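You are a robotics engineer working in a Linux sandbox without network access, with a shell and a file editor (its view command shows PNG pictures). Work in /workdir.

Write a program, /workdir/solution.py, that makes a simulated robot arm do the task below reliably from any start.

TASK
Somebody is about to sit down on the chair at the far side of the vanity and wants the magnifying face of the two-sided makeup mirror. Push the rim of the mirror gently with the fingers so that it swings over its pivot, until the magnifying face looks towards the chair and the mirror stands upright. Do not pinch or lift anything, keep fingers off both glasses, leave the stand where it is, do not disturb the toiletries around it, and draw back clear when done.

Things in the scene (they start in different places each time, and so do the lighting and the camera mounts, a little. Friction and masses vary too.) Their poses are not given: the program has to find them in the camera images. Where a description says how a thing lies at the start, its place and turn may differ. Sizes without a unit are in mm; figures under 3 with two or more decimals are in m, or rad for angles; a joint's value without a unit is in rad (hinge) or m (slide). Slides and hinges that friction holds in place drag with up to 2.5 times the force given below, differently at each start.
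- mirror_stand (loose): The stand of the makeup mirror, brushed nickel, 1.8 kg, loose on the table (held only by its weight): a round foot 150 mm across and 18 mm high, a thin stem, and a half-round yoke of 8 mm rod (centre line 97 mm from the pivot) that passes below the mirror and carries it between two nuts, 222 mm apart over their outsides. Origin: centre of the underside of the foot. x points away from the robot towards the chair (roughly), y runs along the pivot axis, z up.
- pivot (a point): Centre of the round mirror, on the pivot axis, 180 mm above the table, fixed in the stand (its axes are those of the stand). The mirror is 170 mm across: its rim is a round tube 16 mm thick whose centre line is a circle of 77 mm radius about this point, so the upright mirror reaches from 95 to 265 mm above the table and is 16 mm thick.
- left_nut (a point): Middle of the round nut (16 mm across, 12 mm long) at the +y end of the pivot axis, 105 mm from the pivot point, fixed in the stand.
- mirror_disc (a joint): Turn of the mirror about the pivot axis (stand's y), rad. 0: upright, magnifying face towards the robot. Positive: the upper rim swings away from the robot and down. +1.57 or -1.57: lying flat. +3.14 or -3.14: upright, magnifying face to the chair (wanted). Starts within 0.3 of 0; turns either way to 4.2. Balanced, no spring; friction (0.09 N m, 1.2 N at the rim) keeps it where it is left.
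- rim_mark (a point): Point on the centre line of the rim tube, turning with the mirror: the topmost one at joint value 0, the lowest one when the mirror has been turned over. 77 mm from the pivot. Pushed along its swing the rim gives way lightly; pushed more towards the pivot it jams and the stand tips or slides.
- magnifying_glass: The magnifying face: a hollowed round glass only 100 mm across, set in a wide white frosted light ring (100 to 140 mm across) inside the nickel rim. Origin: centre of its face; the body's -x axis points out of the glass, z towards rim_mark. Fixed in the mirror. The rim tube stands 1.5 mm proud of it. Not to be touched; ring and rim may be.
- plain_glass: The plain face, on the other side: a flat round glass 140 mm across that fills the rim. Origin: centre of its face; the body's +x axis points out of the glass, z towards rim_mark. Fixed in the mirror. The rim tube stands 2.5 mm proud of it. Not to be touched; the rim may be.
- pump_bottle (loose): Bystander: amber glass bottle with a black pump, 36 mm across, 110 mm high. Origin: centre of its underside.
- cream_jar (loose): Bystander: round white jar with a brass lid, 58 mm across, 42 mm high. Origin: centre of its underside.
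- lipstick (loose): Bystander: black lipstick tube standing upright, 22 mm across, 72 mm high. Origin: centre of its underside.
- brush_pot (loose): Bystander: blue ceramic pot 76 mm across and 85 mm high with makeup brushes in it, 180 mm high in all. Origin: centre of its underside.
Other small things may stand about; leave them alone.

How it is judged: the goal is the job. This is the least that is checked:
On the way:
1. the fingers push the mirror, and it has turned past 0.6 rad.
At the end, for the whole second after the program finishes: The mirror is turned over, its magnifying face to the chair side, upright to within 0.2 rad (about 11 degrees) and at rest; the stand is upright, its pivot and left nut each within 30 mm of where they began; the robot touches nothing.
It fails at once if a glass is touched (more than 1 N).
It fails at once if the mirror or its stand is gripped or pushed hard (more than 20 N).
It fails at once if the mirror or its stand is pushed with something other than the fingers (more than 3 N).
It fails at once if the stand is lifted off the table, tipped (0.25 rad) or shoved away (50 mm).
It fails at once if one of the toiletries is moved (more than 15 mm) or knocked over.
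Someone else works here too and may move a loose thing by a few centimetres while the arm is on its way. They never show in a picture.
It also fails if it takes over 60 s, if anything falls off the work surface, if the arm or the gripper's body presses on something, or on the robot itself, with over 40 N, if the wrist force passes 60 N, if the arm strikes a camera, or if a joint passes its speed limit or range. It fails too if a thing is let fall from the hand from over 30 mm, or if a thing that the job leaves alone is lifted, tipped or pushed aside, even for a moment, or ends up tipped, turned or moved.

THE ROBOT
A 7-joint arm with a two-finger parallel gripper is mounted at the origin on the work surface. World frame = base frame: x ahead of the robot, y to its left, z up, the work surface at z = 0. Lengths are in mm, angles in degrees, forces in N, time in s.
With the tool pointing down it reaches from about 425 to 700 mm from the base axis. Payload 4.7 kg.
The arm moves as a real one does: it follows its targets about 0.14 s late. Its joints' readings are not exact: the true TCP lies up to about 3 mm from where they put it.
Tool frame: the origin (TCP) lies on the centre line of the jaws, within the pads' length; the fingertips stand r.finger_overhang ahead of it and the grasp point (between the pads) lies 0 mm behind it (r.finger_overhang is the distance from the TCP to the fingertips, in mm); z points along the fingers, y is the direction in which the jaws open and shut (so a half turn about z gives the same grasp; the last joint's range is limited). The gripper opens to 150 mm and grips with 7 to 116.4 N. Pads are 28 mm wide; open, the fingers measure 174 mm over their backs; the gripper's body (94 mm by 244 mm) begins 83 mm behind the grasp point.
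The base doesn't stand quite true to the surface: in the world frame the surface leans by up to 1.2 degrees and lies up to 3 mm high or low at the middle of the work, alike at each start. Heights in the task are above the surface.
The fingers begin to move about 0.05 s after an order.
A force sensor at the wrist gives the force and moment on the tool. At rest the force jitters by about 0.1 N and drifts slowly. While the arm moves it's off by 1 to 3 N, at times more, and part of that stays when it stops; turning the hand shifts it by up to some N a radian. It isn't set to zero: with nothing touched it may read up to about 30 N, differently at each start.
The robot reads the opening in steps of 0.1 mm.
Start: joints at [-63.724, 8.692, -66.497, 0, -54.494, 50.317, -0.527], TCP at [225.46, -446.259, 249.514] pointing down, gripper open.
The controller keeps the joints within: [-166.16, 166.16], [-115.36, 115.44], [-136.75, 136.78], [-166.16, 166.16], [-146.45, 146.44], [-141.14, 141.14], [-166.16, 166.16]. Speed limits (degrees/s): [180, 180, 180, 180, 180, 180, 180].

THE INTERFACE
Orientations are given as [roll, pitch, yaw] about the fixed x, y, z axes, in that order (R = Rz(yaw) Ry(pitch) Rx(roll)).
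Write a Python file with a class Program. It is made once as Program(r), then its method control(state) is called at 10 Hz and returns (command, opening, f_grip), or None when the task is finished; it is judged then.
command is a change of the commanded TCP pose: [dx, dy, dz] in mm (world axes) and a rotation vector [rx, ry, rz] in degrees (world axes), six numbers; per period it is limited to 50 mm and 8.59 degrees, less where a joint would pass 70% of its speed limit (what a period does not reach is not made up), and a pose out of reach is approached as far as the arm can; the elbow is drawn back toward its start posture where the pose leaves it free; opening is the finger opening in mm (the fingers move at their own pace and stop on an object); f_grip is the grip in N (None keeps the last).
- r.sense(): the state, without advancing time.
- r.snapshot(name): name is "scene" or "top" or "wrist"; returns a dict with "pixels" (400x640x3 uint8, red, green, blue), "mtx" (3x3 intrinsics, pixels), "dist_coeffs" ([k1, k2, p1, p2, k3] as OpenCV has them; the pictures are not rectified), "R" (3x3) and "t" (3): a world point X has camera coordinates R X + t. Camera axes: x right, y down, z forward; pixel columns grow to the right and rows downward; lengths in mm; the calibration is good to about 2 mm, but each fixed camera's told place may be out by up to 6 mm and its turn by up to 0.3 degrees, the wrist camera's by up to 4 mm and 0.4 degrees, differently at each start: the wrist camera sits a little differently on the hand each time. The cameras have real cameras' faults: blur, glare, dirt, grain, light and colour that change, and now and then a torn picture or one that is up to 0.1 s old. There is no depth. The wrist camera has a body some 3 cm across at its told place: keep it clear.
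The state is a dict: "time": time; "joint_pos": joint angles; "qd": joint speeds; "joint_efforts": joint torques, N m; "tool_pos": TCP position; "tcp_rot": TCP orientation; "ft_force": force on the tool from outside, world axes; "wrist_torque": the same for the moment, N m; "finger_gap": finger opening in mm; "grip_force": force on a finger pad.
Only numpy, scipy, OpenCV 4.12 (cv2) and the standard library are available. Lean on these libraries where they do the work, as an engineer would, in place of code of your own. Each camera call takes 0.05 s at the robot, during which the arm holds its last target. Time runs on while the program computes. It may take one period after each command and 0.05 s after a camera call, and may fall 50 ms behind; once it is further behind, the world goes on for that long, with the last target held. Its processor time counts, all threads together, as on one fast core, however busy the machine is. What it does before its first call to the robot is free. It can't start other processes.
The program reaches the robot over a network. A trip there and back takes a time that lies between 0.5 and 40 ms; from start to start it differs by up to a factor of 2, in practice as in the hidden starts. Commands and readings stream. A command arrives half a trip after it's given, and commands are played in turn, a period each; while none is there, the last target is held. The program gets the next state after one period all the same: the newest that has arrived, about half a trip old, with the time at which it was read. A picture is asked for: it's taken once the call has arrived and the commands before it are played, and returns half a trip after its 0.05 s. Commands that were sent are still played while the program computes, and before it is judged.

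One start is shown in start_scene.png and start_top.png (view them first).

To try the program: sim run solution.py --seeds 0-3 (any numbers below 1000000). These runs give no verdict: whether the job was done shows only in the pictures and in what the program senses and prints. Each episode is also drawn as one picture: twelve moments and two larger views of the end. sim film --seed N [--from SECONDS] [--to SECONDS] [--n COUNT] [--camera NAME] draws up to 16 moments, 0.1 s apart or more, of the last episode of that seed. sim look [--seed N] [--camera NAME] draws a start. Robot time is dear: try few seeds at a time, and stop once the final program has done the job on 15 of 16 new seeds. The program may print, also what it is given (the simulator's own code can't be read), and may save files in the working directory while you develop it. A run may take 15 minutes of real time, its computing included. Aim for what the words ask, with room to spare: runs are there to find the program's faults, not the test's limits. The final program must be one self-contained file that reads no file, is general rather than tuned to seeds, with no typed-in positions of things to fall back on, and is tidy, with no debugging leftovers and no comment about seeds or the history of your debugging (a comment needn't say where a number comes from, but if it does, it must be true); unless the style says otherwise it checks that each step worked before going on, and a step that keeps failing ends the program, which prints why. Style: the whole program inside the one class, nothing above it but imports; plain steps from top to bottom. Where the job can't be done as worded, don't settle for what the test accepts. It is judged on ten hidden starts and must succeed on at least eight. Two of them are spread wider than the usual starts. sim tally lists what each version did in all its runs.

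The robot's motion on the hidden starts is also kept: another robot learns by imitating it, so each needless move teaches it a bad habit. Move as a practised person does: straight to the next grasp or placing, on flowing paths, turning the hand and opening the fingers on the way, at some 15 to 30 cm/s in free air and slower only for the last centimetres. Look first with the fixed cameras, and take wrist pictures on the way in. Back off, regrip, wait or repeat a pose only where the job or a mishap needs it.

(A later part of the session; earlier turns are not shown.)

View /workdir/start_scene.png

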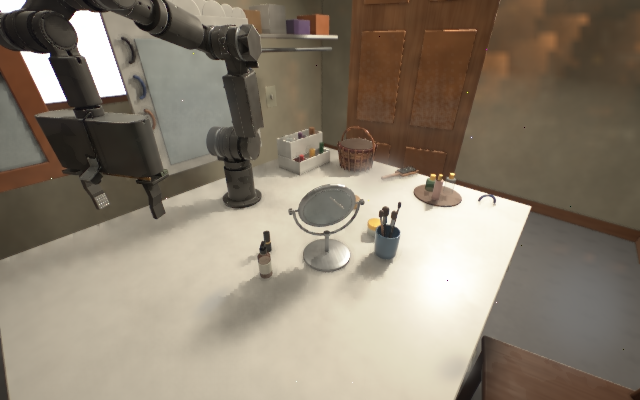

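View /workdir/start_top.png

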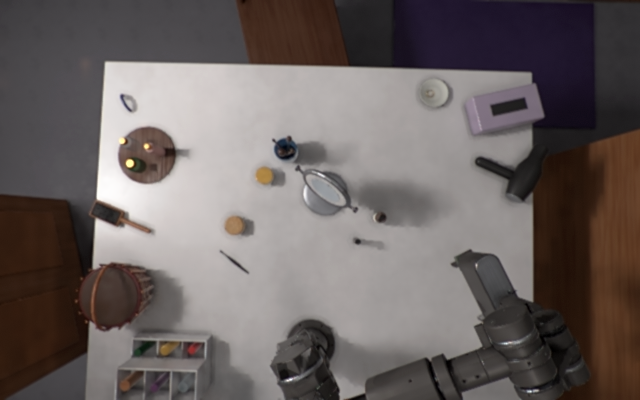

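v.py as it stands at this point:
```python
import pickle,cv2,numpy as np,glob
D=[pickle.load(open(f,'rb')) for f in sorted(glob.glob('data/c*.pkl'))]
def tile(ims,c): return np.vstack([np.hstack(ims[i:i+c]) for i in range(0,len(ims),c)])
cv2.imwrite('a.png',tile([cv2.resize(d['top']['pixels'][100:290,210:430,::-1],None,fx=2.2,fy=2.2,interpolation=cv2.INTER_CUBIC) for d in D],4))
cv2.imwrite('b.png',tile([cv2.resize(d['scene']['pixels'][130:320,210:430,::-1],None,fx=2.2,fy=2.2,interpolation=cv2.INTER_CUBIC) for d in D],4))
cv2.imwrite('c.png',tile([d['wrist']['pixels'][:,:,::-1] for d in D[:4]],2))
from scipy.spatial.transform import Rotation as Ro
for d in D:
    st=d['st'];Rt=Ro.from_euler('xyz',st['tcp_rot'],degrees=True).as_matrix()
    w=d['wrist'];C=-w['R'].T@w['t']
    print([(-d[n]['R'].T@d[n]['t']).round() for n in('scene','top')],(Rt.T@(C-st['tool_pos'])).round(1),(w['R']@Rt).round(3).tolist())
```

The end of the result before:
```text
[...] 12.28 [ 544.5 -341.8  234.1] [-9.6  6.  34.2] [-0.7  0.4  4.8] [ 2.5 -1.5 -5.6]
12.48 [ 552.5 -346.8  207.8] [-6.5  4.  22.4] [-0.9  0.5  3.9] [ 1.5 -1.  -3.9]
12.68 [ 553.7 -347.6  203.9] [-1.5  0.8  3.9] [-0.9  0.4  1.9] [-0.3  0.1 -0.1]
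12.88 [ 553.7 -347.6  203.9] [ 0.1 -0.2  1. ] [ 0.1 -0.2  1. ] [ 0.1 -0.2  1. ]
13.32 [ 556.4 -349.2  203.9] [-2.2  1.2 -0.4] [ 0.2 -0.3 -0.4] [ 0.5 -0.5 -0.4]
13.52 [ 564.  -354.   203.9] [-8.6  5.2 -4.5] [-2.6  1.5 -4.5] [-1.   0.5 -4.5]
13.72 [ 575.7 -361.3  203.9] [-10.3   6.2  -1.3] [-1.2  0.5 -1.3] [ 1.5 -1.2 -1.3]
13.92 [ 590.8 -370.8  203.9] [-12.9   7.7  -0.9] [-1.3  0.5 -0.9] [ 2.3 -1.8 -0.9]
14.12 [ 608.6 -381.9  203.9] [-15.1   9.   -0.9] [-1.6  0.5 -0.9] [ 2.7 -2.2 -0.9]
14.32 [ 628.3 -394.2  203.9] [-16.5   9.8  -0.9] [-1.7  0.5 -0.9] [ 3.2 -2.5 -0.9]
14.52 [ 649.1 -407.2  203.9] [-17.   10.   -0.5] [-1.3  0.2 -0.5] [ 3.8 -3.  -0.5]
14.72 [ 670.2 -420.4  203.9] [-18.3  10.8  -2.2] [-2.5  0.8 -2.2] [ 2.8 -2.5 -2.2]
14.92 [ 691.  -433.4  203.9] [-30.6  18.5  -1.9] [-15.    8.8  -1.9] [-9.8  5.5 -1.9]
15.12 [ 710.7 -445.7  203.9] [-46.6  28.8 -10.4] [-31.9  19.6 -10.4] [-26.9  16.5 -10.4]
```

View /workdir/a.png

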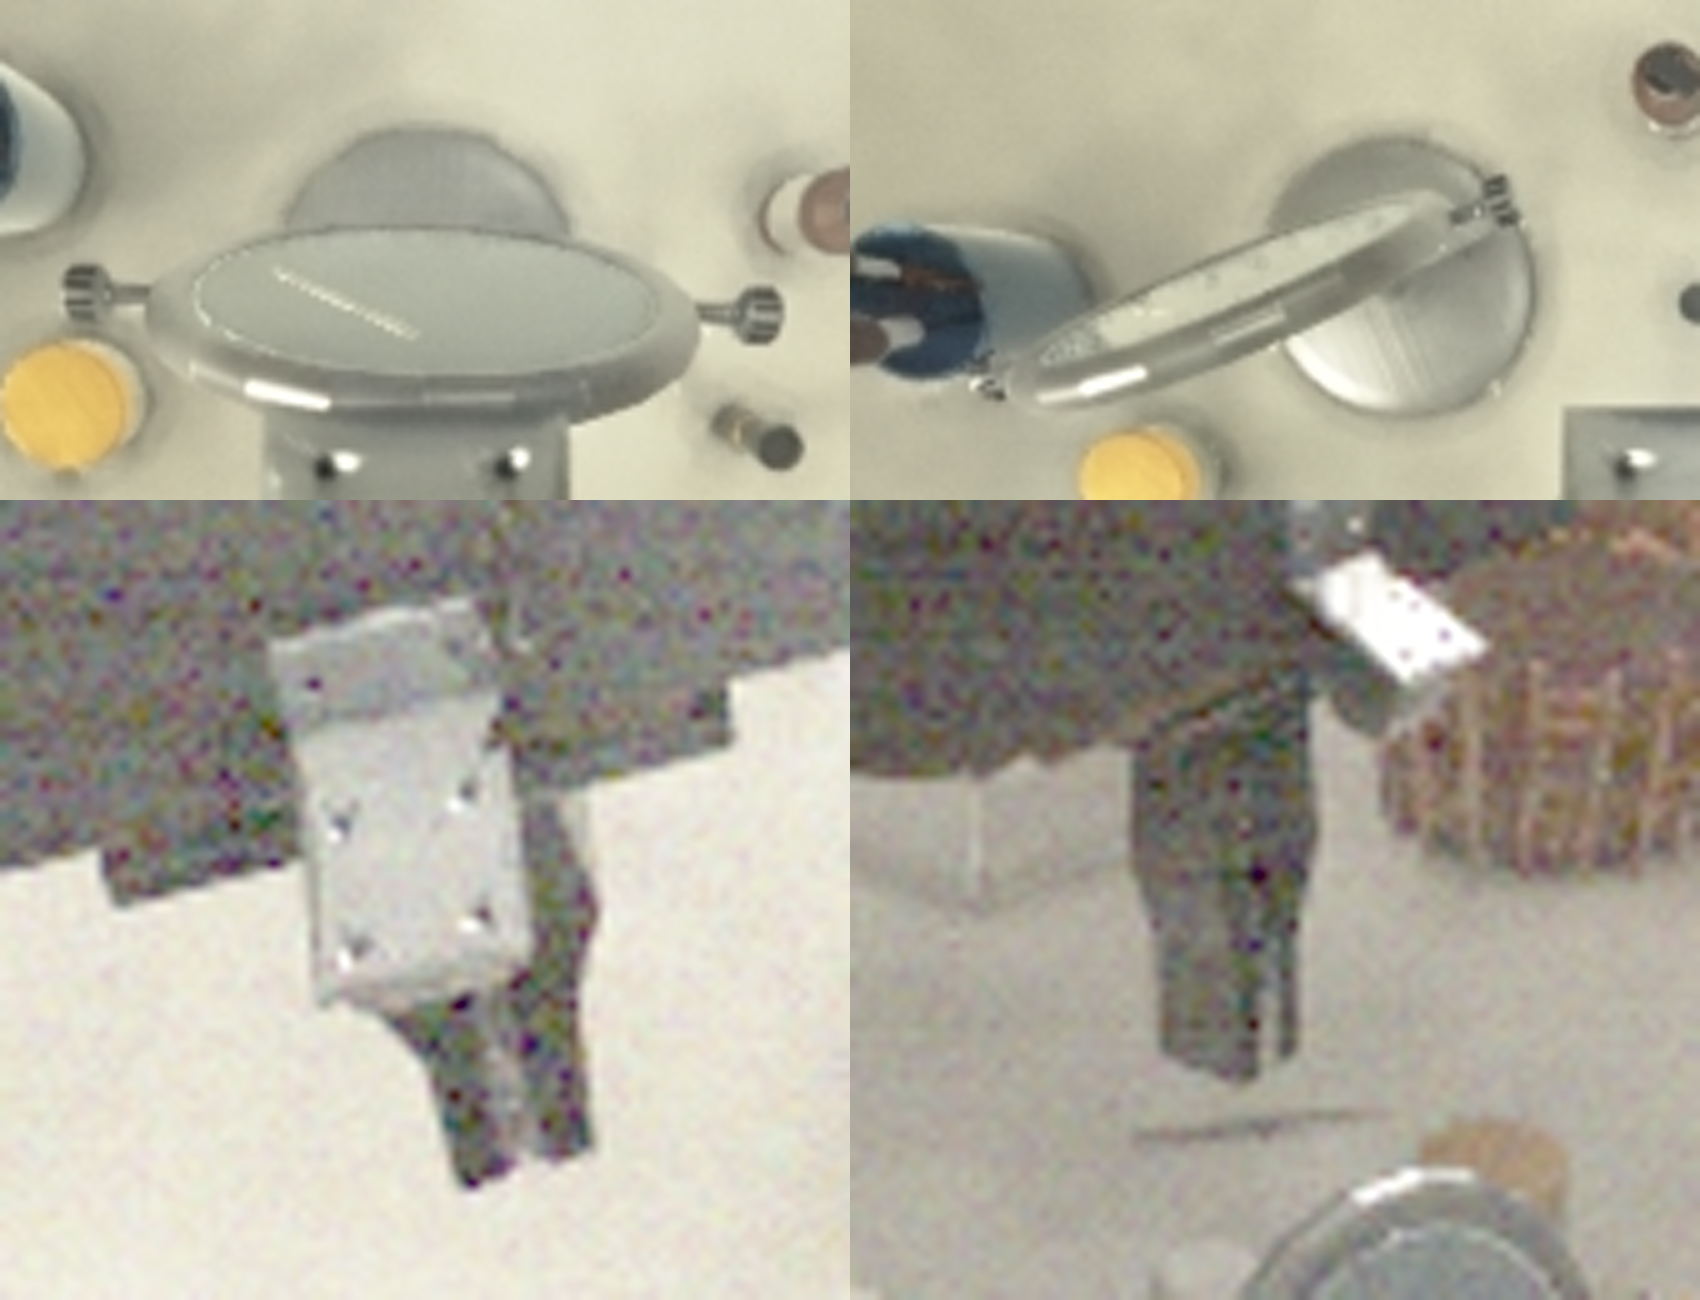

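```bash
cd /workdir; cat > solution.py <<'E'
import cv2
import numpy as np
from scipy.interpolate import CubicSpline, PchipInterpolator
from scipy.ndimage import map_coordinates, maximum_filter
from scipy.optimize import least_squares
from scipy.spatial.transform import Rotation


class Program:
    """Turns the makeup mirror over with two pushes of the shut fingers.

    The first push takes the top rim away and down, on the side of the light ring, for as
    long as the gripper's body stays clear of the mirror. The second brings the rim that has
    come up behind the hand to the top.

    A mirror pose is [x, y, z of the pivot, yaw of the stand, turn of the mirror] (mm, rad).
    A hand pose is [x, y, z of the TCP, yaw, lean of the fingers away from the robot].
    """

    # Mirror (mm)
    PIVOT_HEIGHT, RIM, TUBE, YOKE, FOOT = 180.0, 77.0, 8.0, 97.0, 75.0
    # Robot: the commanded pose at the start, the fingertips, and how far the wrist may reach
    START = (225.46, -446.259, 249.514, np.radians(-63.197), 0.0)
    HALF_FINGER = 14.0
    SHOULDER_HEIGHT, HAND_LENGTH, WRIST_REACH = 241.0, 351.0, 795.0
    # Motion (mm, s, N)
    PERIOD, FREE, PUSH, TOUCH, ACCEL = 0.1, 280.0, 120.0, 70.0, 600.0
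    FORCE_LIMIT = 9.0
    LOOKOUT = (-80.0, 118.0)    # TCP ahead of and above the pivot, for a wrist picture
    SWING_END = np.radians(145)  # turn of the mirror plus lean of the hand after the first push
    UPRIGHT = 0.09              # accepted error of the turn, rad
    MIN_MATCH = 0.3             # least agreement of the outline with a picture
    TRIES = 3

    class Failed(Exception):
        pass

    def __init__(self, r):
        self.r = r
        self.hand = np.array(self.START)
        self.state = None
        self.steps = self.job()

    def control(self, state):
        self.state = state
        try:
            command = next(self.steps)
        except StopIteration:
            return None
        except self.Failed as why:
            print("Stopped:", why)
            return None
        return command, 0.0, 20.0

    # ---------------------------------------------------------------- the job

    def job(self):
        # 1. Find the mirror with the fixed cameras.
        mirror = self.find_mirror()

        # 2. Go to just behind and above it, shutting the fingers, and look from close by.
        yield from self.approach(mirror)
        mirror = self.look(mirror, turns=mirror[4] + np.array([-0.15, 0, 0.15]), spread=60)
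        if self.state["finger_gap"] > 3:
            raise self.Failed("the fingers did not shut")

        # 3. Swing the top rim away and down, and come back over the mirror.
        for _ in range(self.TRIES):
            before, expected = mirror[4], (yield from self.swing_over(mirror))
            mirror = self.look(mirror, turns=np.arange(expected + 0.15, before - 0.15, -0.15))
            if mirror[4] + self.lean_for_swing(mirror) > self.SWING_END - 0.3:
                break
        else:
            raise self.Failed("the mirror does not swing over")

        # 4. Push the raised rim until the mirror stands upright, draw back and check.
        aim = np.pi
        for _ in range(self.TRIES):
            before = mirror[4]
            finished = yield from self.set_upright(mirror, aim)
            mirror = self.look(mirror, turns=np.arange(min(before, np.pi) - 0.15, np.pi + 0.5, 0.15))
            error = mirror[4] - np.pi
            if abs(error) < self.UPRIGHT:
                print(f"Mirror turned over, {np.degrees(error):+.1f} degrees from upright.")
                return
            aim = np.pi - np.clip(error, -0.1, 0) if finished and before < np.pi else np.pi
        raise self.Failed("the mirror does not come upright")

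    # ---------------------------------------------------------------- moves

    def approach(self, mirror):
        goal = self.lookout(mirror)
        middle = (self.hand + goal) / 2
        middle[2] = goal[2] - 10
        yield from self.follow([(middle, self.FREE), (goal, self.FREE)], guarded=False)

    def swing_over(self, mirror):
        """First push. Ends behind the raised rim and returns the turn to be expected."""
        lean = self.lean_for_swing(mirror)
        first = mirror[4] + lean
        count = max(int((self.SWING_END - first) / 0.2), 2)
        push = [self.on_ring_side(mirror, a, lean) for a in np.linspace(first, self.SWING_END, count)]
        expected = self.SWING_END - lean

        way = self.way_to(mirror, self.on_ring_side(mirror, first, lean, gap=16))
        way += [(push[0], self.TOUCH)] + [(pose, self.PUSH) for pose in push[1:]]
        if not (yield from self.follow(way)):
            yield from self.escape(mirror)
            return expected

        ahead, up = self.local(mirror, push[-1])
        rim_ahead, rim_up = -self.RIM * np.sin(expected), -self.RIM * np.cos(expected)
        way = [self.at(mirror, ahead - 4, up + 50, lean),
               self.at(mirror, 5, rim_up + 35, lean),
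               self.at(mirror, rim_ahead - 8, rim_up + 42, lean),
               self.on_raised_rim(mirror, expected - np.pi, lean, gap=20)]
        if not (yield from self.follow([(pose, self.FREE) for pose in way])):
            yield from self.escape(mirror)
        return expected

    def set_upright(self, mirror, aim):
        """Second push, from whichever side the top rim leans to. Ends drawn back."""
        first, last = mirror[4] - np.pi, aim - np.pi
        side = 1 if first < last else -1
        leans = np.linspace(self.hand[4] if first < -0.3 else 0.0, 0.0, 4)
        push = [self.on_raised_rim(mirror, tilt, lean, side=side)
                for tilt, lean in zip(np.linspace(first, last, 4), leans)]

        way = self.way_to(mirror, self.on_raised_rim(mirror, first, leans[0], gap=16, side=side))
        finished = yield from self.follow(way + [(pose, self.TOUCH) for pose in push])
        if not finished:
            yield from self.escape(mirror)
            return False

        ahead, up = self.local(mirror, push[-1])
        way = [self.at(mirror, ahead - 18 * side, up + 9)]
        if side < 0:
            way.append(self.at(mirror, 15, self.LOOKOUT[1]))
        yield from self.follow([(pose, self.FREE) for pose in way + [self.lookout(mirror)]], guarded=False)
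        return True

    def way_to(self, mirror, pose):
        """Waypoints to a pose beside the rim: over the top if the mirror is in between."""
        if np.linalg.norm(pose[:3] - self.hand[:3]) < 14:
            return []
        (here, height), (there, _) = self.local(mirror, self.hand), self.local(mirror, pose)
        way = [(pose, self.PUSH)]
        if abs(here - there) > 60 or here > there + 8:
            over = self.at(mirror, there - 6 * np.sign(there - here), self.LOOKOUT[1], pose[4])
            way.insert(0, (over, self.FREE))
            if height < self.LOOKOUT[1] - 15:
                way.insert(0, (self.at(mirror, here, self.LOOKOUT[1] - 5), self.FREE))
        return way

    def escape(self, mirror):
        """After too hard a contact: back along the last stretch, up, and to the lookout."""
        print("Pushing too hard; backing off to look again.")
        ahead, up = self.local(mirror, self.retreat)
        way = [self.retreat, self.lookout(mirror)]
        if up < self.LOOKOUT[1] - 10:
            way.insert(1, self.at(mirror, ahead, self.LOOKOUT[1], self.retreat[4]))
        for pose in way:
            yield from self.follow([(pose, self.PUSH)], guarded=False)

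    def follow(self, way, guarded=True):
        """Moves from rest to rest along a spline through (hand pose, speed) waypoints.

        Returns False as soon as a guarded move meets too much force.
        """
        poses = np.array([self.hand] + [pose for pose, _ in way])
        knots = np.r_[0, np.cumsum(np.linalg.norm(np.diff(poses[:, :3], axis=0), axis=1) + 1e-3)]
        path = CubicSpline(knots, poses[:, :3], bc_type="natural")
        angles = PchipInterpolator(knots, poses[:, 3:])

        # Fastest speed that the waypoints, the bends and the acceleration allow.
        s = np.linspace(0, knots[-1], 200)
        length = np.r_[0, np.cumsum(np.linalg.norm(np.diff(path(s), axis=0), axis=1) + 1e-6)]
        bend = np.linalg.norm(path(s, 2), axis=1) + 1e-6
        speed = np.interp(s, knots, [way[0][1]] + [v for _, v in way])
        speed = np.minimum(speed, np.sqrt(self.ACCEL / bend))
        speed = np.minimum(speed, 0.8 / (np.linalg.norm(angles(s, 1), axis=1) + 1e-9))
        speed[[0, -1]] = 0
        speed = np.sqrt((speed ** 2 + 2 * self.ACCEL * abs(length[:, None] - length)).min(axis=1))
        time = np.r_[0, np.cumsum(2 * np.diff(length) / (speed[1:] + speed[:-1]))]
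        s = np.interp(np.linspace(0, time[-1], int(np.ceil(time[-1] / self.PERIOD)) + 1), time, s)
        targets = np.c_[path(s), angles(s)]

        resting = np.array(self.state["ft_force"])
        for i, target in enumerate(targets[1:]):
            if guarded and np.linalg.norm(self.state["ft_force"] - resting) > self.FORCE_LIMIT:
                self.retreat = targets[max(i - 5, 0)]
                return False
            turn = self.attitude(target) * self.attitude(self.hand).inv()
            command = np.r_[target[:3] - self.hand[:3], turn.as_rotvec(degrees=True)]
            self.hand = target
            yield command
        return True

    # ---------------------------------------------------------------- hand poses

    @staticmethod
    def attitude(hand):
        """Fingers down, jaws along the pivot axis, wrist camera on the chair's side."""
        return Rotation.from_euler("ZY", [hand[3], np.pi - hand[4]])

    @staticmethod
    def local(mirror, hand):
        """How far the TCP is ahead of and above the pivot."""
        d = hand[:3] - mirror[:3]
        return d[0] * np.cos(mirror[3]) + d[1] * np.sin(mirror[3]), d[2]

    def at(self, mirror, ahead, up, lean=0.0):
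        """Hand pose in the plane of the swing, leaning more than asked if the reach needs it."""
        forward = np.array([np.cos(mirror[3]), np.sin(mirror[3]), 0])
        tcp = mirror[:3] + ahead * forward + [0, 0, up]
        leans = lean + np.arange(0, 0.6, 0.005)[:, None]
        wrist = tcp + self.HAND_LENGTH * (np.cos(leans) * [0, 0, 1] - np.sin(leans) * forward)
        within = np.linalg.norm(wrist - [0, 0, self.SHOULDER_HEIGHT], axis=1) < self.WRIST_REACH
        if not within.any():
            raise self.Failed("the mirror is out of reach")
        return np.r_[tcp, mirror[3], leans[within.argmax()]]

    def lookout(self, mirror):
        return self.at(mirror, *self.LOOKOUT)

    def lean_for_swing(self, mirror):
        return max(self.at(mirror, 88 * np.sin(a), 88 * np.cos(a) + 11)[4] for a in (0.8, 1.1, 1.4))

    def tip_at(self, mirror, tip, lean):
        """Hand pose with the middle of the fingertips at (ahead, up) from the pivot."""
        ahead, up = tip - self.r.finger_overhang * np.array([np.sin(lean), -np.cos(lean)])
        return self.at(mirror, ahead, up, lean)

    def on_ring_side(self, mirror, angle, lean, gap=0.0):
        """Fingers on the rim by the light ring; angle is the mirror's turn plus the hand's lean.

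        The blunt tip rolls over the tube: first its front, then its end, then its rear edge,
        which comes to lie on the outer part of the ring, well outside the glass.
        """
        degrees = [-30, 0, 15, 30, 45, 60, 75, 90, 105, 125, 150]
        radial = np.interp(np.degrees(angle), degrees, [70, 70, 70, 72, 75, 78, 81, 83, 82, 78, 72])
        normal = np.interp(np.degrees(angle), degrees, [29, 22, 21, 19.5, 15, 10.5, 8.5, 8, 10.3, 14.5, 18.6])
        turn = angle - lean
        tip = (radial * np.array([np.sin(turn), np.cos(turn)])
               + (normal + gap) * np.array([-np.cos(turn), np.sin(turn)]))
        return self.tip_at(mirror, tip, lean)

    def on_raised_rim(self, mirror, tilt, lean, gap=0.0, side=1):
        """The flat of the fingers on the top rim of a mirror that is tilt from upright.

        The fingers reach less far past the tube as it rises, so friction helps it up and the
        tips end level with the edge of the glass.
        """
        across, along = np.array([np.cos(lean), np.sin(lean)]), np.array([np.sin(lean), -np.cos(lean)])
        past = np.interp(-side * (tilt + lean), [0, 0.25, 0.6], [8, 11, 18])
        tube = self.RIM * np.array([np.sin(tilt), np.cos(tilt)])
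        tip = tube - side * (self.TUBE + self.HALF_FINGER + gap) * across + past * along
        return self.tip_at(mirror, tip, lean)

    # ---------------------------------------------------------------- seeing

    def find_mirror(self):
        """Mirror pose from the fixed cameras: round feet first, then the whole outline on each."""
        for _ in range(self.TRIES):
            views = [self.view("top"), self.view("scene")]
            guesses = [np.array([x, y, self.PIVOT_HEIGHT, yaw, turn])
                       for x, y in self.find_feet(views)
                       for yaw in np.radians(np.arange(-63, 64, 7)) for turn in (-0.24, 0, 0.24)]
            scores = [sum(self.match(view, guess, self.grid(8, 4)).max() for view in views) for guess in guesses]
            fits = [self.fit(views, guesses[i]) for i in np.argsort(scores)[-2:]]
            mirror, match = max(fits, key=lambda fit: fit[1])
            if match > self.MIN_MATCH:
                return mirror
        raise self.Failed("the fixed cameras do not show the mirror")

    def look(self, mirror, turns, spread=12):
        """Mirror pose from a wrist picture, given roughly where it is and its possible turns."""
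        for _ in range(self.TRIES):
            view = self.view("wrist")
            shifts = self.grid(spread, 4)
            yaws = mirror[3] + (np.radians([-10, -5, 0, 5, 10]) if spread > 20 else np.zeros(1))
            guesses = [np.r_[mirror[:3], yaw, turn] for yaw in yaws for turn in turns]
            scores = np.array([self.match(view, guess, shifts) for guess in guesses])
            best, shift = np.unravel_index(scores.argmax(), scores.shape)
            found, match = self.fit([view], guesses[best] + np.r_[shifts[shift], 0, 0, 0])
            if match > self.MIN_MATCH:
                return found
            spread = 60
        raise self.Failed("the wrist camera does not show the mirror")

    def view(self, name):
        """A picture with its edges: their strength and (doubled) direction at each pixel."""
        view = dict(self.r.snapshot(name), name=name)
        image = cv2.GaussianBlur(cv2.log(view["pixels"].astype(np.float32) + 20), (0, 0), 0.9)
        gx, gy = (cv2.Sobel(image, -1, *order, scale=0.125) for order in ((1, 0), (0, 1)))
        xx, xy, yy = (cv2.transform(product, np.ones((1, 3))) for product in (gx * gx, gx * gy, gy * gy))
        grain = 3 * np.median((xx + yy)[:250:4, ::4]) + 2e-4
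        view["tensor"] = xx, xy, yy
        view["direction"] = (xx - yy) / (xx + yy + grain), 2 * xy / (xx + yy + grain)
        view["grain"] = np.sqrt(grain)
        view["eye"] = -view["R"].T @ view["t"]
        return view

    @staticmethod
    def project(view, points):
        """Pixels of world points; cv2.projectPoints is too slow here, as it also makes a Jacobian."""
        p = points @ view["R"].T + view["t"]
        x, y = p[..., 0] / p[..., 2], p[..., 1] / p[..., 2]
        k1, k2, p1, p2, k3 = view["dist_coeffs"]
        r2 = x * x + y * y
        radial = 1 + r2 * (k1 + r2 * (k2 + r2 * k3))
        bent = np.stack([x * radial + 2 * p1 * x * y + p2 * (r2 + 2 * x * x),
                         y * radial + 2 * p2 * x * y + p1 * (r2 + 2 * y * y)], axis=-1)
        return bent * np.diag(view["mtx"])[:2] + view["mtx"][:2, 2]

    @staticmethod
    def grid(spread, step):
        steps = np.arange(-spread, spread + 1, step, dtype=float)
        return np.stack(np.meshgrid(steps, steps), axis=-1).reshape(-1, 2)

    def find_feet(self, views):
        """The three places on the table that look most like a circle of the foot's size."""
        xs, ys = np.arange(230, 900, 3.0), np.arange(-450, 450, 3.0)
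        table = np.stack(np.meshgrid(xs, ys, [4.0], indexing="ij"), axis=-1)[:, :, 0]
        a, b = 3.0 * np.mgrid[-28:29, -28:29]
        ring = np.exp(-0.5 * ((np.hypot(a, b) - self.FOOT) / 2.5) ** 2)
        ring, doubled = ring / ring.sum(), 2 * np.arctan2(b, a)
        total = 0
        for view in views:
            grey = cv2.cvtColor(view["pixels"], cv2.COLOR_RGB2GRAY).astype(np.float32)
            flat = cv2.remap(grey, self.project(view, table).astype(np.float32), None, cv2.INTER_LINEAR)
            ga, gb = np.gradient(cv2.GaussianBlur(np.log(flat + 10), (0, 0), 1.0))
            power = ga * ga + gb * gb + 2e-4
            score = (cv2.filter2D((ga * ga - gb * gb) / power, -1, ring * np.cos(doubled))
                     + cv2.filter2D(2 * ga * gb / power, -1, ring * np.sin(doubled)))
            total = total + maximum_filter(score, 5) + 0.2 * score
        peaks = np.argwhere(total == maximum_filter(total, 15))
        return [(xs[i], ys[j]) for i, j in peaks[np.argsort(-total[tuple(peaks.T)])[:3]]]
E
python3 - <<'E'
s=open('/workdir/solution.py').read()
s=s.replace('''        self.state = None
''','''        self.state = None
        self.retreat = self.hand
        self.curves = self.mirror_curves()
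''')
s+='''
    def mirror_curves(self):
        """Samples of the rods and edges that make up the mirror, about the pivot.

        Rows are [point, tangent, signed radius of the rod, part]. Parts: 0 rim, 1 edges on the
        magnifying face, 2 edge of the plain glass, 3 yoke and nuts, 4 foot and stem.
        """
        rows = []

        def add(point, tangent, radius, part):
            rows.extend([*point, *tangent, side * radius, part] for side in ((1, -1) if radius else (1,)))

        for a in np.linspace(0, 2 * np.pi, 48, endpoint=False):
            add((0, self.RIM * np.cos(a), self.RIM * np.sin(a)), (0, -np.sin(a), np.cos(a)), self.TUBE, 0)
        for a in np.linspace(0, 2 * np.pi, 24, endpoint=False):
            c, s = np.cos(a), np.sin(a)
            for x, radius, part in ((-6.5, 50, 1), (-6.5, 71, 1), (5.5, 70.5, 2)):
                add((x, radius * c, radius * s), (0, -s, c), 0, part)
            add((self.FOOT * c, self.FOOT * s, 3 - self.PIVOT_HEIGHT), (-s, c, 0), 0, 4)
        for a in np.linspace(-0.25, 0.25 - np.pi, 14):
            add((0, self.YOKE * np.cos(a), self.YOKE * np.sin(a)), (0, -np.sin(a), np.cos(a)), 4, 3)
        for end in (-1, 1):
            for y, radius in ((89, 3.5), (92, 3.5), (101, 8), (103.5, 8), (106.5, 8), (109, 8)):
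                add((0, end * y, 0), (0, 1, 0), radius, 3)
            for x in (-4.5, -1.5, 1.5, 4.5):
                add((x, end * 111, 0), (1, 0, 0), 0, 3)
        for z in (-115, -130, -145):
            add((0, 0, z), (0, 0, 1), 6, 4)
        return np.array(rows)

    def outline(self, view, mirror):
        """World points and tangents of the mirror's outline as a camera sees it, and which show."""
        point, tangent, radius, part = self.curves[:, :3], self.curves[:, 3:6], self.curves[:, 6], self.curves[:, 7]
        stand, disc = Rotation.from_euler("ZY", [[mirror[3], 0], mirror[3:]]).as_matrix()
        turning = (part < 3)[:, None]
        centre = np.where(turning, point @ disc.T, point @ stand.T)
        tangent = np.where(turning, tangent @ disc.T, tangent @ stand.T)
        ray = view["eye"] - mirror[:3] - centre
        ray /= np.linalg.norm(ray, axis=1, keepdims=True)
        side = np.cross(tangent, ray)
        sine = np.linalg.norm(side, axis=1)
        offset = side * (radius / (sine + 1e-9))[:, None]

        # Only the outside of the rim and the face towards the camera show; the disc hides the stand.
        p, d = (centre + offset) @ disc, ray @ disc
        nearest = np.maximum(-(p[:, 1:] * d[:, 1:]).sum(axis=1) / ((d[:, 1:] ** 2).sum(axis=1) + 1e-9), 0)
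        through = np.sort((np.array([-self.TUBE, self.TUBE]) - p[:, :1]) / (d[:, :1] + 1e-9), axis=1)
        reach = np.clip(nearest, through[:, 0], through[:, 1])
        hidden = (reach >= 0) & (np.linalg.norm(p[:, 1:] + reach[:, None] * d[:, 1:], axis=1) < 85)
        shown = np.select([part == 0, part == 1, part == 2],
                          [(offset * centre).sum(axis=1) > -0.2 * self.RIM * self.TUBE, d[:, 0] < -0.2, d[:, 0] > 0.2],
                          ~hidden)
        return mirror[:3] + centre + offset, tangent, shown & (sine > 0.3)

    def pixels_and_normals(self, view, points, tangents):
        pixels = self.project(view, points)
        along = self.project(view, points + tangents) - pixels
        return pixels, along[:, ::-1] * [1, -1] / (np.linalg.norm(along, axis=1, keepdims=True) + 1e-9)

    @staticmethod
    def in_sight(view, u, v):
        """Whether pixels are in the picture and, for the wrist camera, not behind the hand."""
        inside = (u > 1) & (u < 638) & (v > 1) & (v < 398)
        if view["name"] == "wrist":
            inside &= (v < 245) & ((v < 180) | (u < 277) | (u > 367))
        return inside

    def match(self, view, mirror, shifts):
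        """How well the outline lies along the picture's edges, for each shift over the table."""
        points, tangents, shown = self.outline(view, mirror)
        points = points[shown]
        pixels, normals = self.pixels_and_normals(view, points, tangents[shown])
        per_mm = np.stack([self.project(view, points + step) - pixels for step in np.eye(3)[:2]])
        u, v = ((pixels[:, k] + shifts @ per_mm[:, :, k]).astype(np.float32) for k in (0, 1))
        cos2, sin2 = (cv2.remap(field, u, v, cv2.INTER_LINEAR) for field in view["direction"])
        nx, ny = normals.T.astype(np.float32)
        seen = self.in_sight(view, u, v)
        return ((cos2 * (nx * nx - ny * ny) + sin2 * (2 * nx * ny)) * seen).sum(axis=1) / (seen.sum(axis=1) + 20)

    def fit(self, views, guess):
        """Fits the outline to the nearest edges. Returns the mirror pose and how well it matches.

        Each fixed camera's picture may slip a little, as its mount is not exactly known.
        """
        slips = 2 * len(views)
        x = np.r_[guess, np.zeros(slips)]
        prior = np.r_[guess[:2], self.PIVOT_HEIGHT, guess[3:], np.zeros(slips)]
        sigma = np.r_[50, 50, 3, 1, 1, np.repeat([1e-3 if v["name"] == "wrist" else 1.0 for v in views], 2)]
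        for window in (4.0, 3.0, 2.0, 1.5):
            rows, gaps = [], []
            for k, view in enumerate(views):
                row, gap = self.edge_gaps(view, x[:5], x[5 + 2 * k:7 + 2 * k], window)
                rows.append(np.c_[row[:, :5], np.kron(np.eye(len(views))[k], row[:, 5:])])
                gaps.append(gap)
            a, b = np.vstack(rows + [np.diag(1 / sigma)]), np.concatenate(gaps + [(prior - x) / sigma])
            x += least_squares(lambda step: a @ step - b, np.zeros(len(x)), lambda step: a, x_scale="jac",
                               loss="soft_l1", f_scale=0.5, max_nfev=8).x
        shifts = [self.grid(0, 1) if view["name"] == "wrist" else self.grid(8, 2) for view in views]
        return x[:5], np.mean([self.match(view, x[:5], s).max() for view, s in zip(views, shifts)])

    def edge_gaps(self, view, mirror, slip, window):
        """Weighted distances from the outline to the edges beside it, and their Jacobian."""
        points, tangents, shown = self.outline(view, mirror)
        pixels, normals = self.pixels_and_normals(view, points, tangents)
        shown &= self.in_sight(view, *pixels.T)
        if view["name"] == "wrist":
            shown &= self.curves[:, 7] < 4
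        pixels, normals = pixels[shown], normals[shown]
        moved = [(self.project(view, self.outline(view, mirror + step)[0][shown]) - pixels) / 1e-3
                 for step in 1e-3 * np.eye(5)]
        jacobian = np.c_[(np.array(moved) * normals).sum(axis=2).T, normals]

        offsets = np.arange(-1.5 * window, 1.5 * window + 0.1, 0.25)
        probes = (pixels + slip)[:, None] + offsets[:, None] * normals[:, None]
        xx, xy, yy = (map_coordinates(t, [probes[..., 1], probes[..., 0]], order=1) for t in view["tensor"])
        nx, ny = normals[:, :1], normals[:, 1:]
        strength = np.sqrt(np.maximum(xx * nx * nx + 2 * xy * nx * ny + yy * ny * ny, 0))
        strength = cv2.GaussianBlur(strength, (5, 1), 1.5)
        peaks = np.zeros_like(strength)
        peaks[:, 1:-1] = (strength * (strength == maximum_filter(strength, (1, 3))))[:, 1:-1]
        merit = peaks / (peaks + 2 * view["grain"]) * np.exp(-0.5 * (offsets / window) ** 2)
        weight = merit.max(axis=1)
        return jacobian * weight[:, None], offsets[merit.argmax(axis=1)] * weight
'''
open('/workdir/solution.py','w').write(s)
E
cat > off.py <<'E'
import pickle,cv2,numpy as np,glob,time
from solution import Program
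cv2.setNumThreads(1)
np.set_printoptions(precision=3,suppress=True,linewidth=200)
class R:
    finger_overhang=11.
    def __init__(s,d): s.d=d
    def snapshot(s,n): return s.d[n]
def draw(P,v,m,f=3,W=170,H=130):
    pts,t,sh=P.outline(v,m);px=P.project(v,pts[sh]);c=P.project(v,m[:3]-[0,0,40 if v['name']!='wrist' else 0]).astype(int)
    x0=int(np.clip(c[0]-W//2,0,640-W));y0=int(np.clip(c[1]-H//2,0,400-H))
    im=cv2.resize(v['pixels'][y0:y0+H,x0:x0+W,::-1],None,fx=f,fy=f,interpolation=cv2.INTER_CUBIC)
    for p in px: cv2.circle(im,tuple(((p-[x0,y0]+.5)*f-.5).round().astype(int).tolist()),1,(0,0,255),-1)
    return im
def tile(ims,c):
    ims=ims+[ims[0]*0]*(-len(ims)%c); return np.vstack([np.hstack(ims[i:i+c]) for i in range(0,len(ims),c)])
class T(Program):
    def fit(s,v,g):
        r=super().fit(v,g); s.last=getattr(s,'last',[])+[round(float(r[1]),2)]; return r
if __name__=='__main__':
  ims=[]
  for f in sorted(glob.glob('data/c*.pkl')):
    d=pickle.load(open(f,'rb'));P=T(R(d));t=time.process_time();m=P.find_mirror();print(f,m,P.last,time.process_time()-t)
    ims+=[draw(P,P.view(n),m) for n in('top','scene')]
  cv2.imwrite('a.png',tile(ims,4))
  log,p=pickle.load(open('ex1.pkl','rb'));m=T(R(p[0])).find_mirror();print(m);ims=[]
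  for d in p[1:6]:
    P=T(R(d));t=time.process_time();w=P.look(m+[25,-20,0,0,0],m[4]+np.array([-.15,0,.15]),60);print(w,P.last,time.process_time()-t);ims.append(draw(P,P.view('wrist'),w,4))
  cv2.imwrite('b.png',tile(ims,3))
E
OMP_NUM_THREADS=1 python3 off.py
```

View /workdir/a.png

View /workdir/b.png

```text
data/c00.pkl [635.894 -41.944 179.315   0.113  -0.285] [0.47, 0.56] 0.25127484600000005
data/c01.pkl [514.187  55.947 179.749  -0.145  -0.066] [0.45, 0.51] 0.217795654
data/c02.pkl [610.797 -86.109 180.677  -0.035  -0.237] [0.41, 0.43] 0.218423504
data/c03.pkl [675.833 160.467 178.291   0.443   0.097] [0.47, 0.53] 0.219855154
data/c04.pkl [630.429 155.604 178.141  -0.251   0.027] [0.37, 0.46] 0.23034346900000013
data/c05.pkl [463.8    90.498 180.516  -0.231  -0.182] [0.49, 0.48] 0.2205428650000001
data/c06.pkl [593.961   0.457 179.117  -0.346   0.178] [0.44, 0.54] 0.22083553499999975
data/c07.pkl [627.422 -23.181 175.611  -0.386   0.117] [0.51, 0.47] 0.2235116060000002
[610.797 -86.109 180.677  -0.035  -0.237]
[603.738 -86.304 177.281  -0.015  -0.236] [0.61] 0.04774865799999972
[605.765 -88.578 178.217  -0.029  -0.246] [0.56] 0.04394537700000001
[606.231 -88.751 178.794  -0.03   -0.227] [0.51] 0.04261782699999994
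Traceback (most recent call last):
  File "/workdir/off.py", line 28, in <module>
    P=T(R(d));t=time.process_time();w=P.look(m+[25,-20,0,0,0],m[4]+np.array([-.15,0,.15]),60);print(w,P.last,time.process_time()-t);ims.append(draw(P,P.view('wrist'),w,4))
                                      ~~~~~~^^^^^^^^^^^^^^^^^^^^^^^^^^^^^^^^^^^^^^^^^^^^^^^^^
  File "/workdir/solution.py", line 291, in look
    raise self.Failed("the wrist camera does not show the mirror")
solution.Program.Failed: the wrist camera does not show the mirror
```

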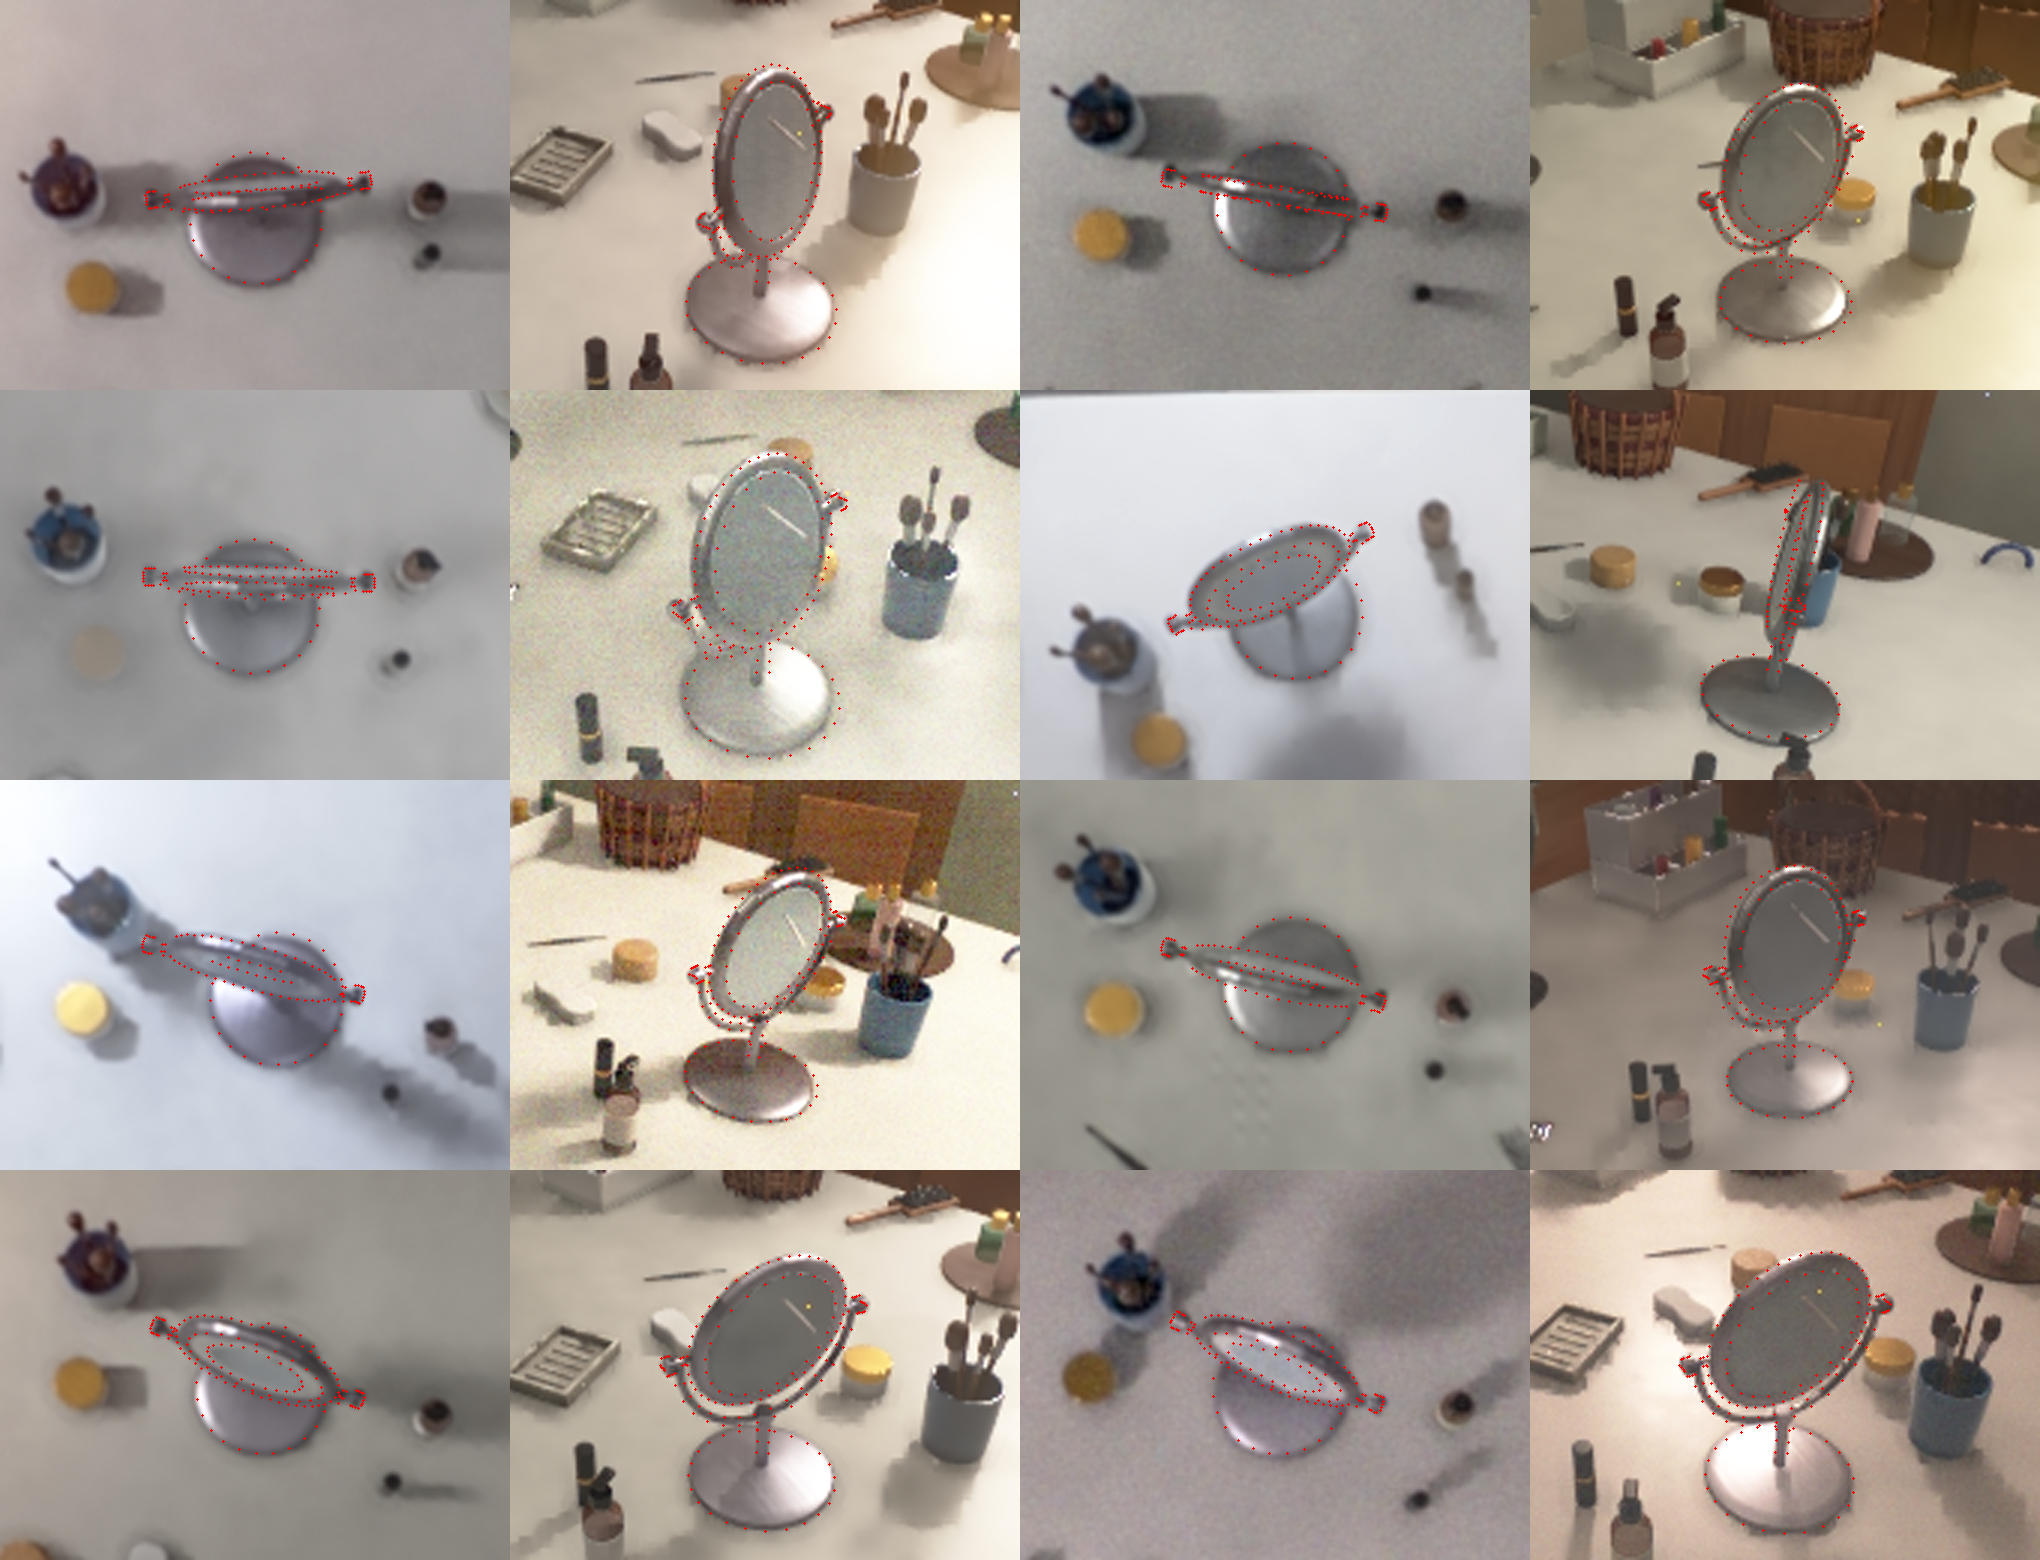

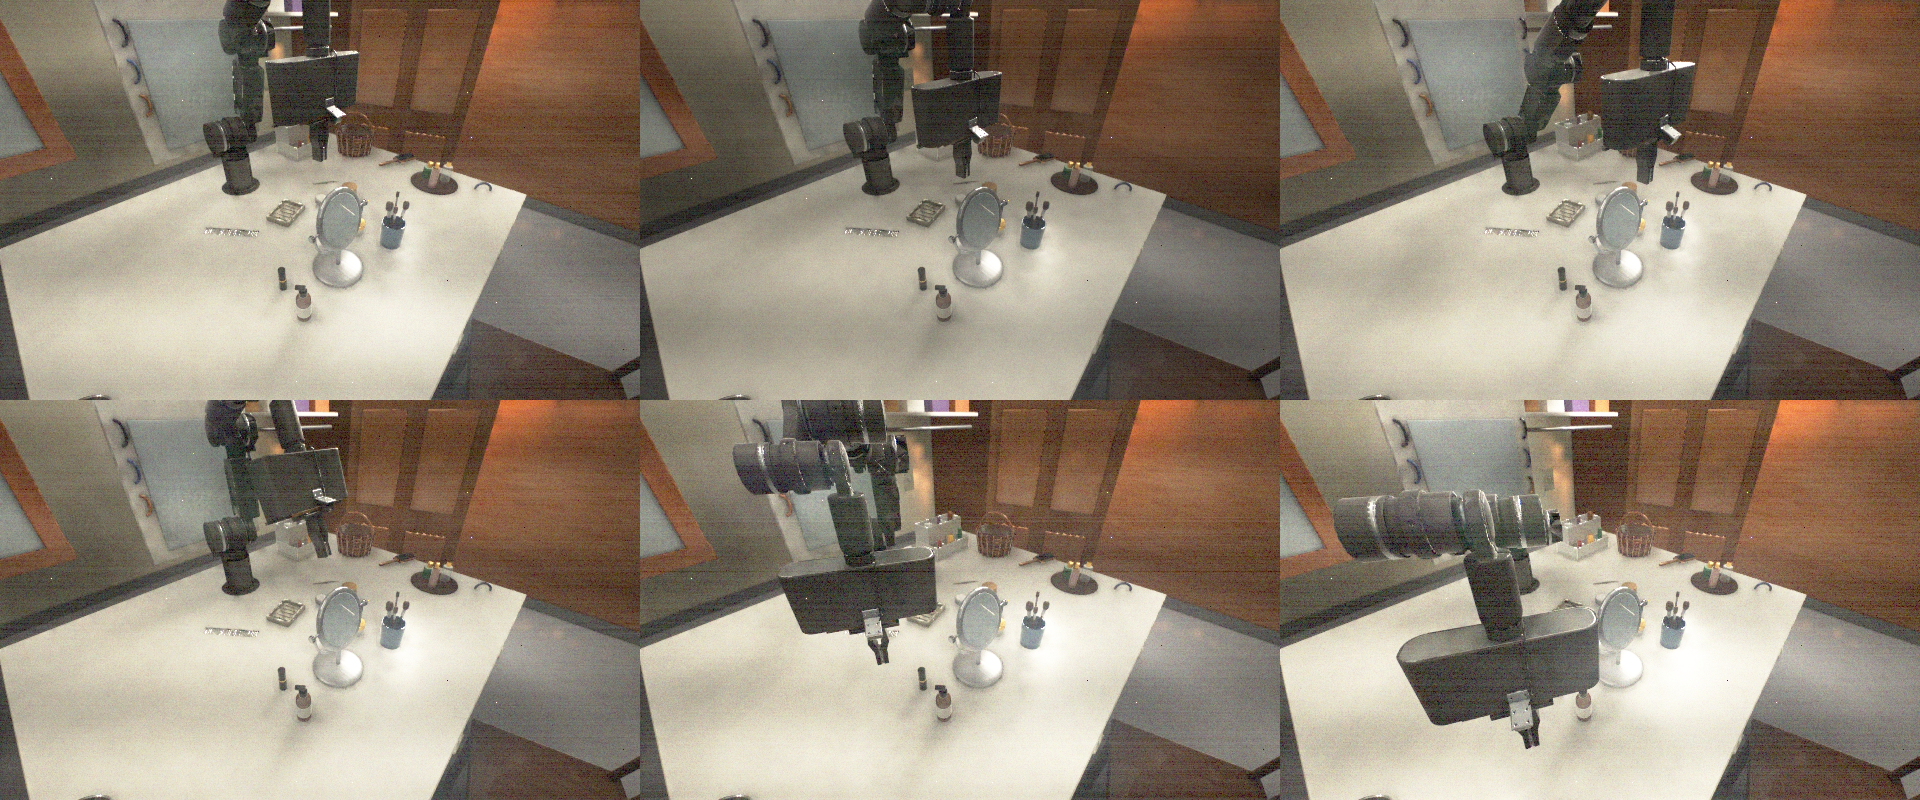

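```bash
cd /workdir; mkdir -p logs; cat > mk.sh <<'E'
sed 's/^class Program:/class Base:/' solution.py > dbg.py
cat >> dbg.py <<'F'

import pickle, time as _t
class Program(Base):
    def __init__(s, r):
        super().__init__(r); s.log=[]; s.fits=[]
    def rec(s, kind, m):
        v,mt=s.lastfit
        s.fits.append((kind,s.state['time'],m,mt,[{k:x[k] for k in('name','pixels','R','t','mtx','dist_coeffs')} for x in v]))
        print(kind,round(s.state['time'],1),m[:3].round(1),m[3:].round(3),round(float(mt),2)); return m
    def fit(s,v,g):
        r=super().fit(v,g); s.lastfit=(v,r[1]); return r
    def find_mirror(s): return s.rec('fixed',super().find_mirror())
    def look(s,*a,**k): return s.rec('wrist',super().look(*a,**k))
    def control(s, st):
        s.log.append((st,s.hand.copy()))
        c=super().control(st)
        if c is None:
            v=[s.view('top'),s.view('scene')]
            if s.fits:
                m=s.fits[-1][2].copy(); s.rec('endfx',s.fit(v,m)[0])
            name='%d_%d'%tuple(s.fits[0][2][:2]) if s.fits else 'x%d'%_t.time()
            print(name); pickle.dump((s.log,s.fits),open(f'/workdir/logs/{name}.pkl','wb'))
        return c
F
E
cat > an.py <<'E'
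import sys,pickle,numpy as np,cv2
from off import *
log,fits=pickle.load(open(f'logs/{sys.argv[1]}.pkl','rb'))
np.set_printoptions(precision=1,suppress=True,linewidth=200)
m=fits[1][2];c,s=np.cos(m[3]),np.sin(m[3]);M=np.array([[c,s,0],[-s,c,0],[0,0,1]])
f0=[st['ft_force'] for st,_ in log if st['time']<=fits[1][1]][-1]
for i,(st,h) in enumerate(log):
    if st['time']<fits[1][1]-.5: continue
    ref=(log[i-1][1]+log[i-2][1])[:3]/2
    print('%.2f'%st['time'],M@(st['tool_pos']-m[:3]),'err',M@(st['tool_pos']-ref),'v %.0f'%(np.linalg.norm(h[:3]-log[i-1][1][:3])*10),'lean %.0f'%np.degrees(h[4]),'F',M@(st['ft_force']-f0))
ims=[]
for k,t,mm,mt,vs in fits:
    for v in vs:
        P=T(R({v['name']:v}));ims.append(draw(P,P.view(v['name']),mm,3,200,140))
cv2.imwrite('a.png',tile(ims,3))
E
sh mk.sh; sim run dbg.py --seeds 0-1
```

```text
seed 0: ran (10.67 s, 0.18 s of it while the program computed)
  peaks (forces smoothed over 0.04 s; joint_speed as a share of its limit): {'wrist_N': 4.34, 'joint_speed': 0.23}
  printed:
    fixed 0.0 [610.6 -85.8 180.6] [-0.035 -0.237] 0.4
    wrist 2.5 [605.7 -88.5 178.8] [-0.029 -0.239] 0.52
    wrist 7.1 [605.6 -88.7 174.6] [-0.03   2.438] 0.57
    wrist 9.1 [602.2 -88.8 178.8] [-0.039  3.18 ] 0.53
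    Mirror turned over, +2.2 degrees from upright.
    endfx 9.1 [604.9 -87.6 178.7] [-0.065  3.165] 0.17
    610_-85
seed 1: ran (14.19 s, 0.2 s of it while the program computed)
  peaks (forces smoothed over 0.04 s; joint_speed as a share of its limit): {'wrist_N': 6.3, 'joint_speed': 0.2}
  printed:
    fixed 0.0 [676.7 158.7 178.3] [0.442 0.097] 0.54
    wrist 3.4 [679.3 155.4 181.2] [0.444 0.118] 0.48
    Pushing too hard; backing off to look again.
    wrist 9.8 [678.2 154.5 174.3] [0.433 2.317] 0.53
    wrist 12.6 [677.9 158.2 171.8] [0.435 3.054] 0.53
    Mirror turned over, -5.0 degrees from upright.
    endfx 12.6 [676.9 157.9 179.3] [0.417 3.067] 0.32
    676_158
seed 0 drawn, picture: /workdir/pics/film_11_0.png
seed 1 drawn, picture: /workdir/pics/film_11_1.png
2 run
```

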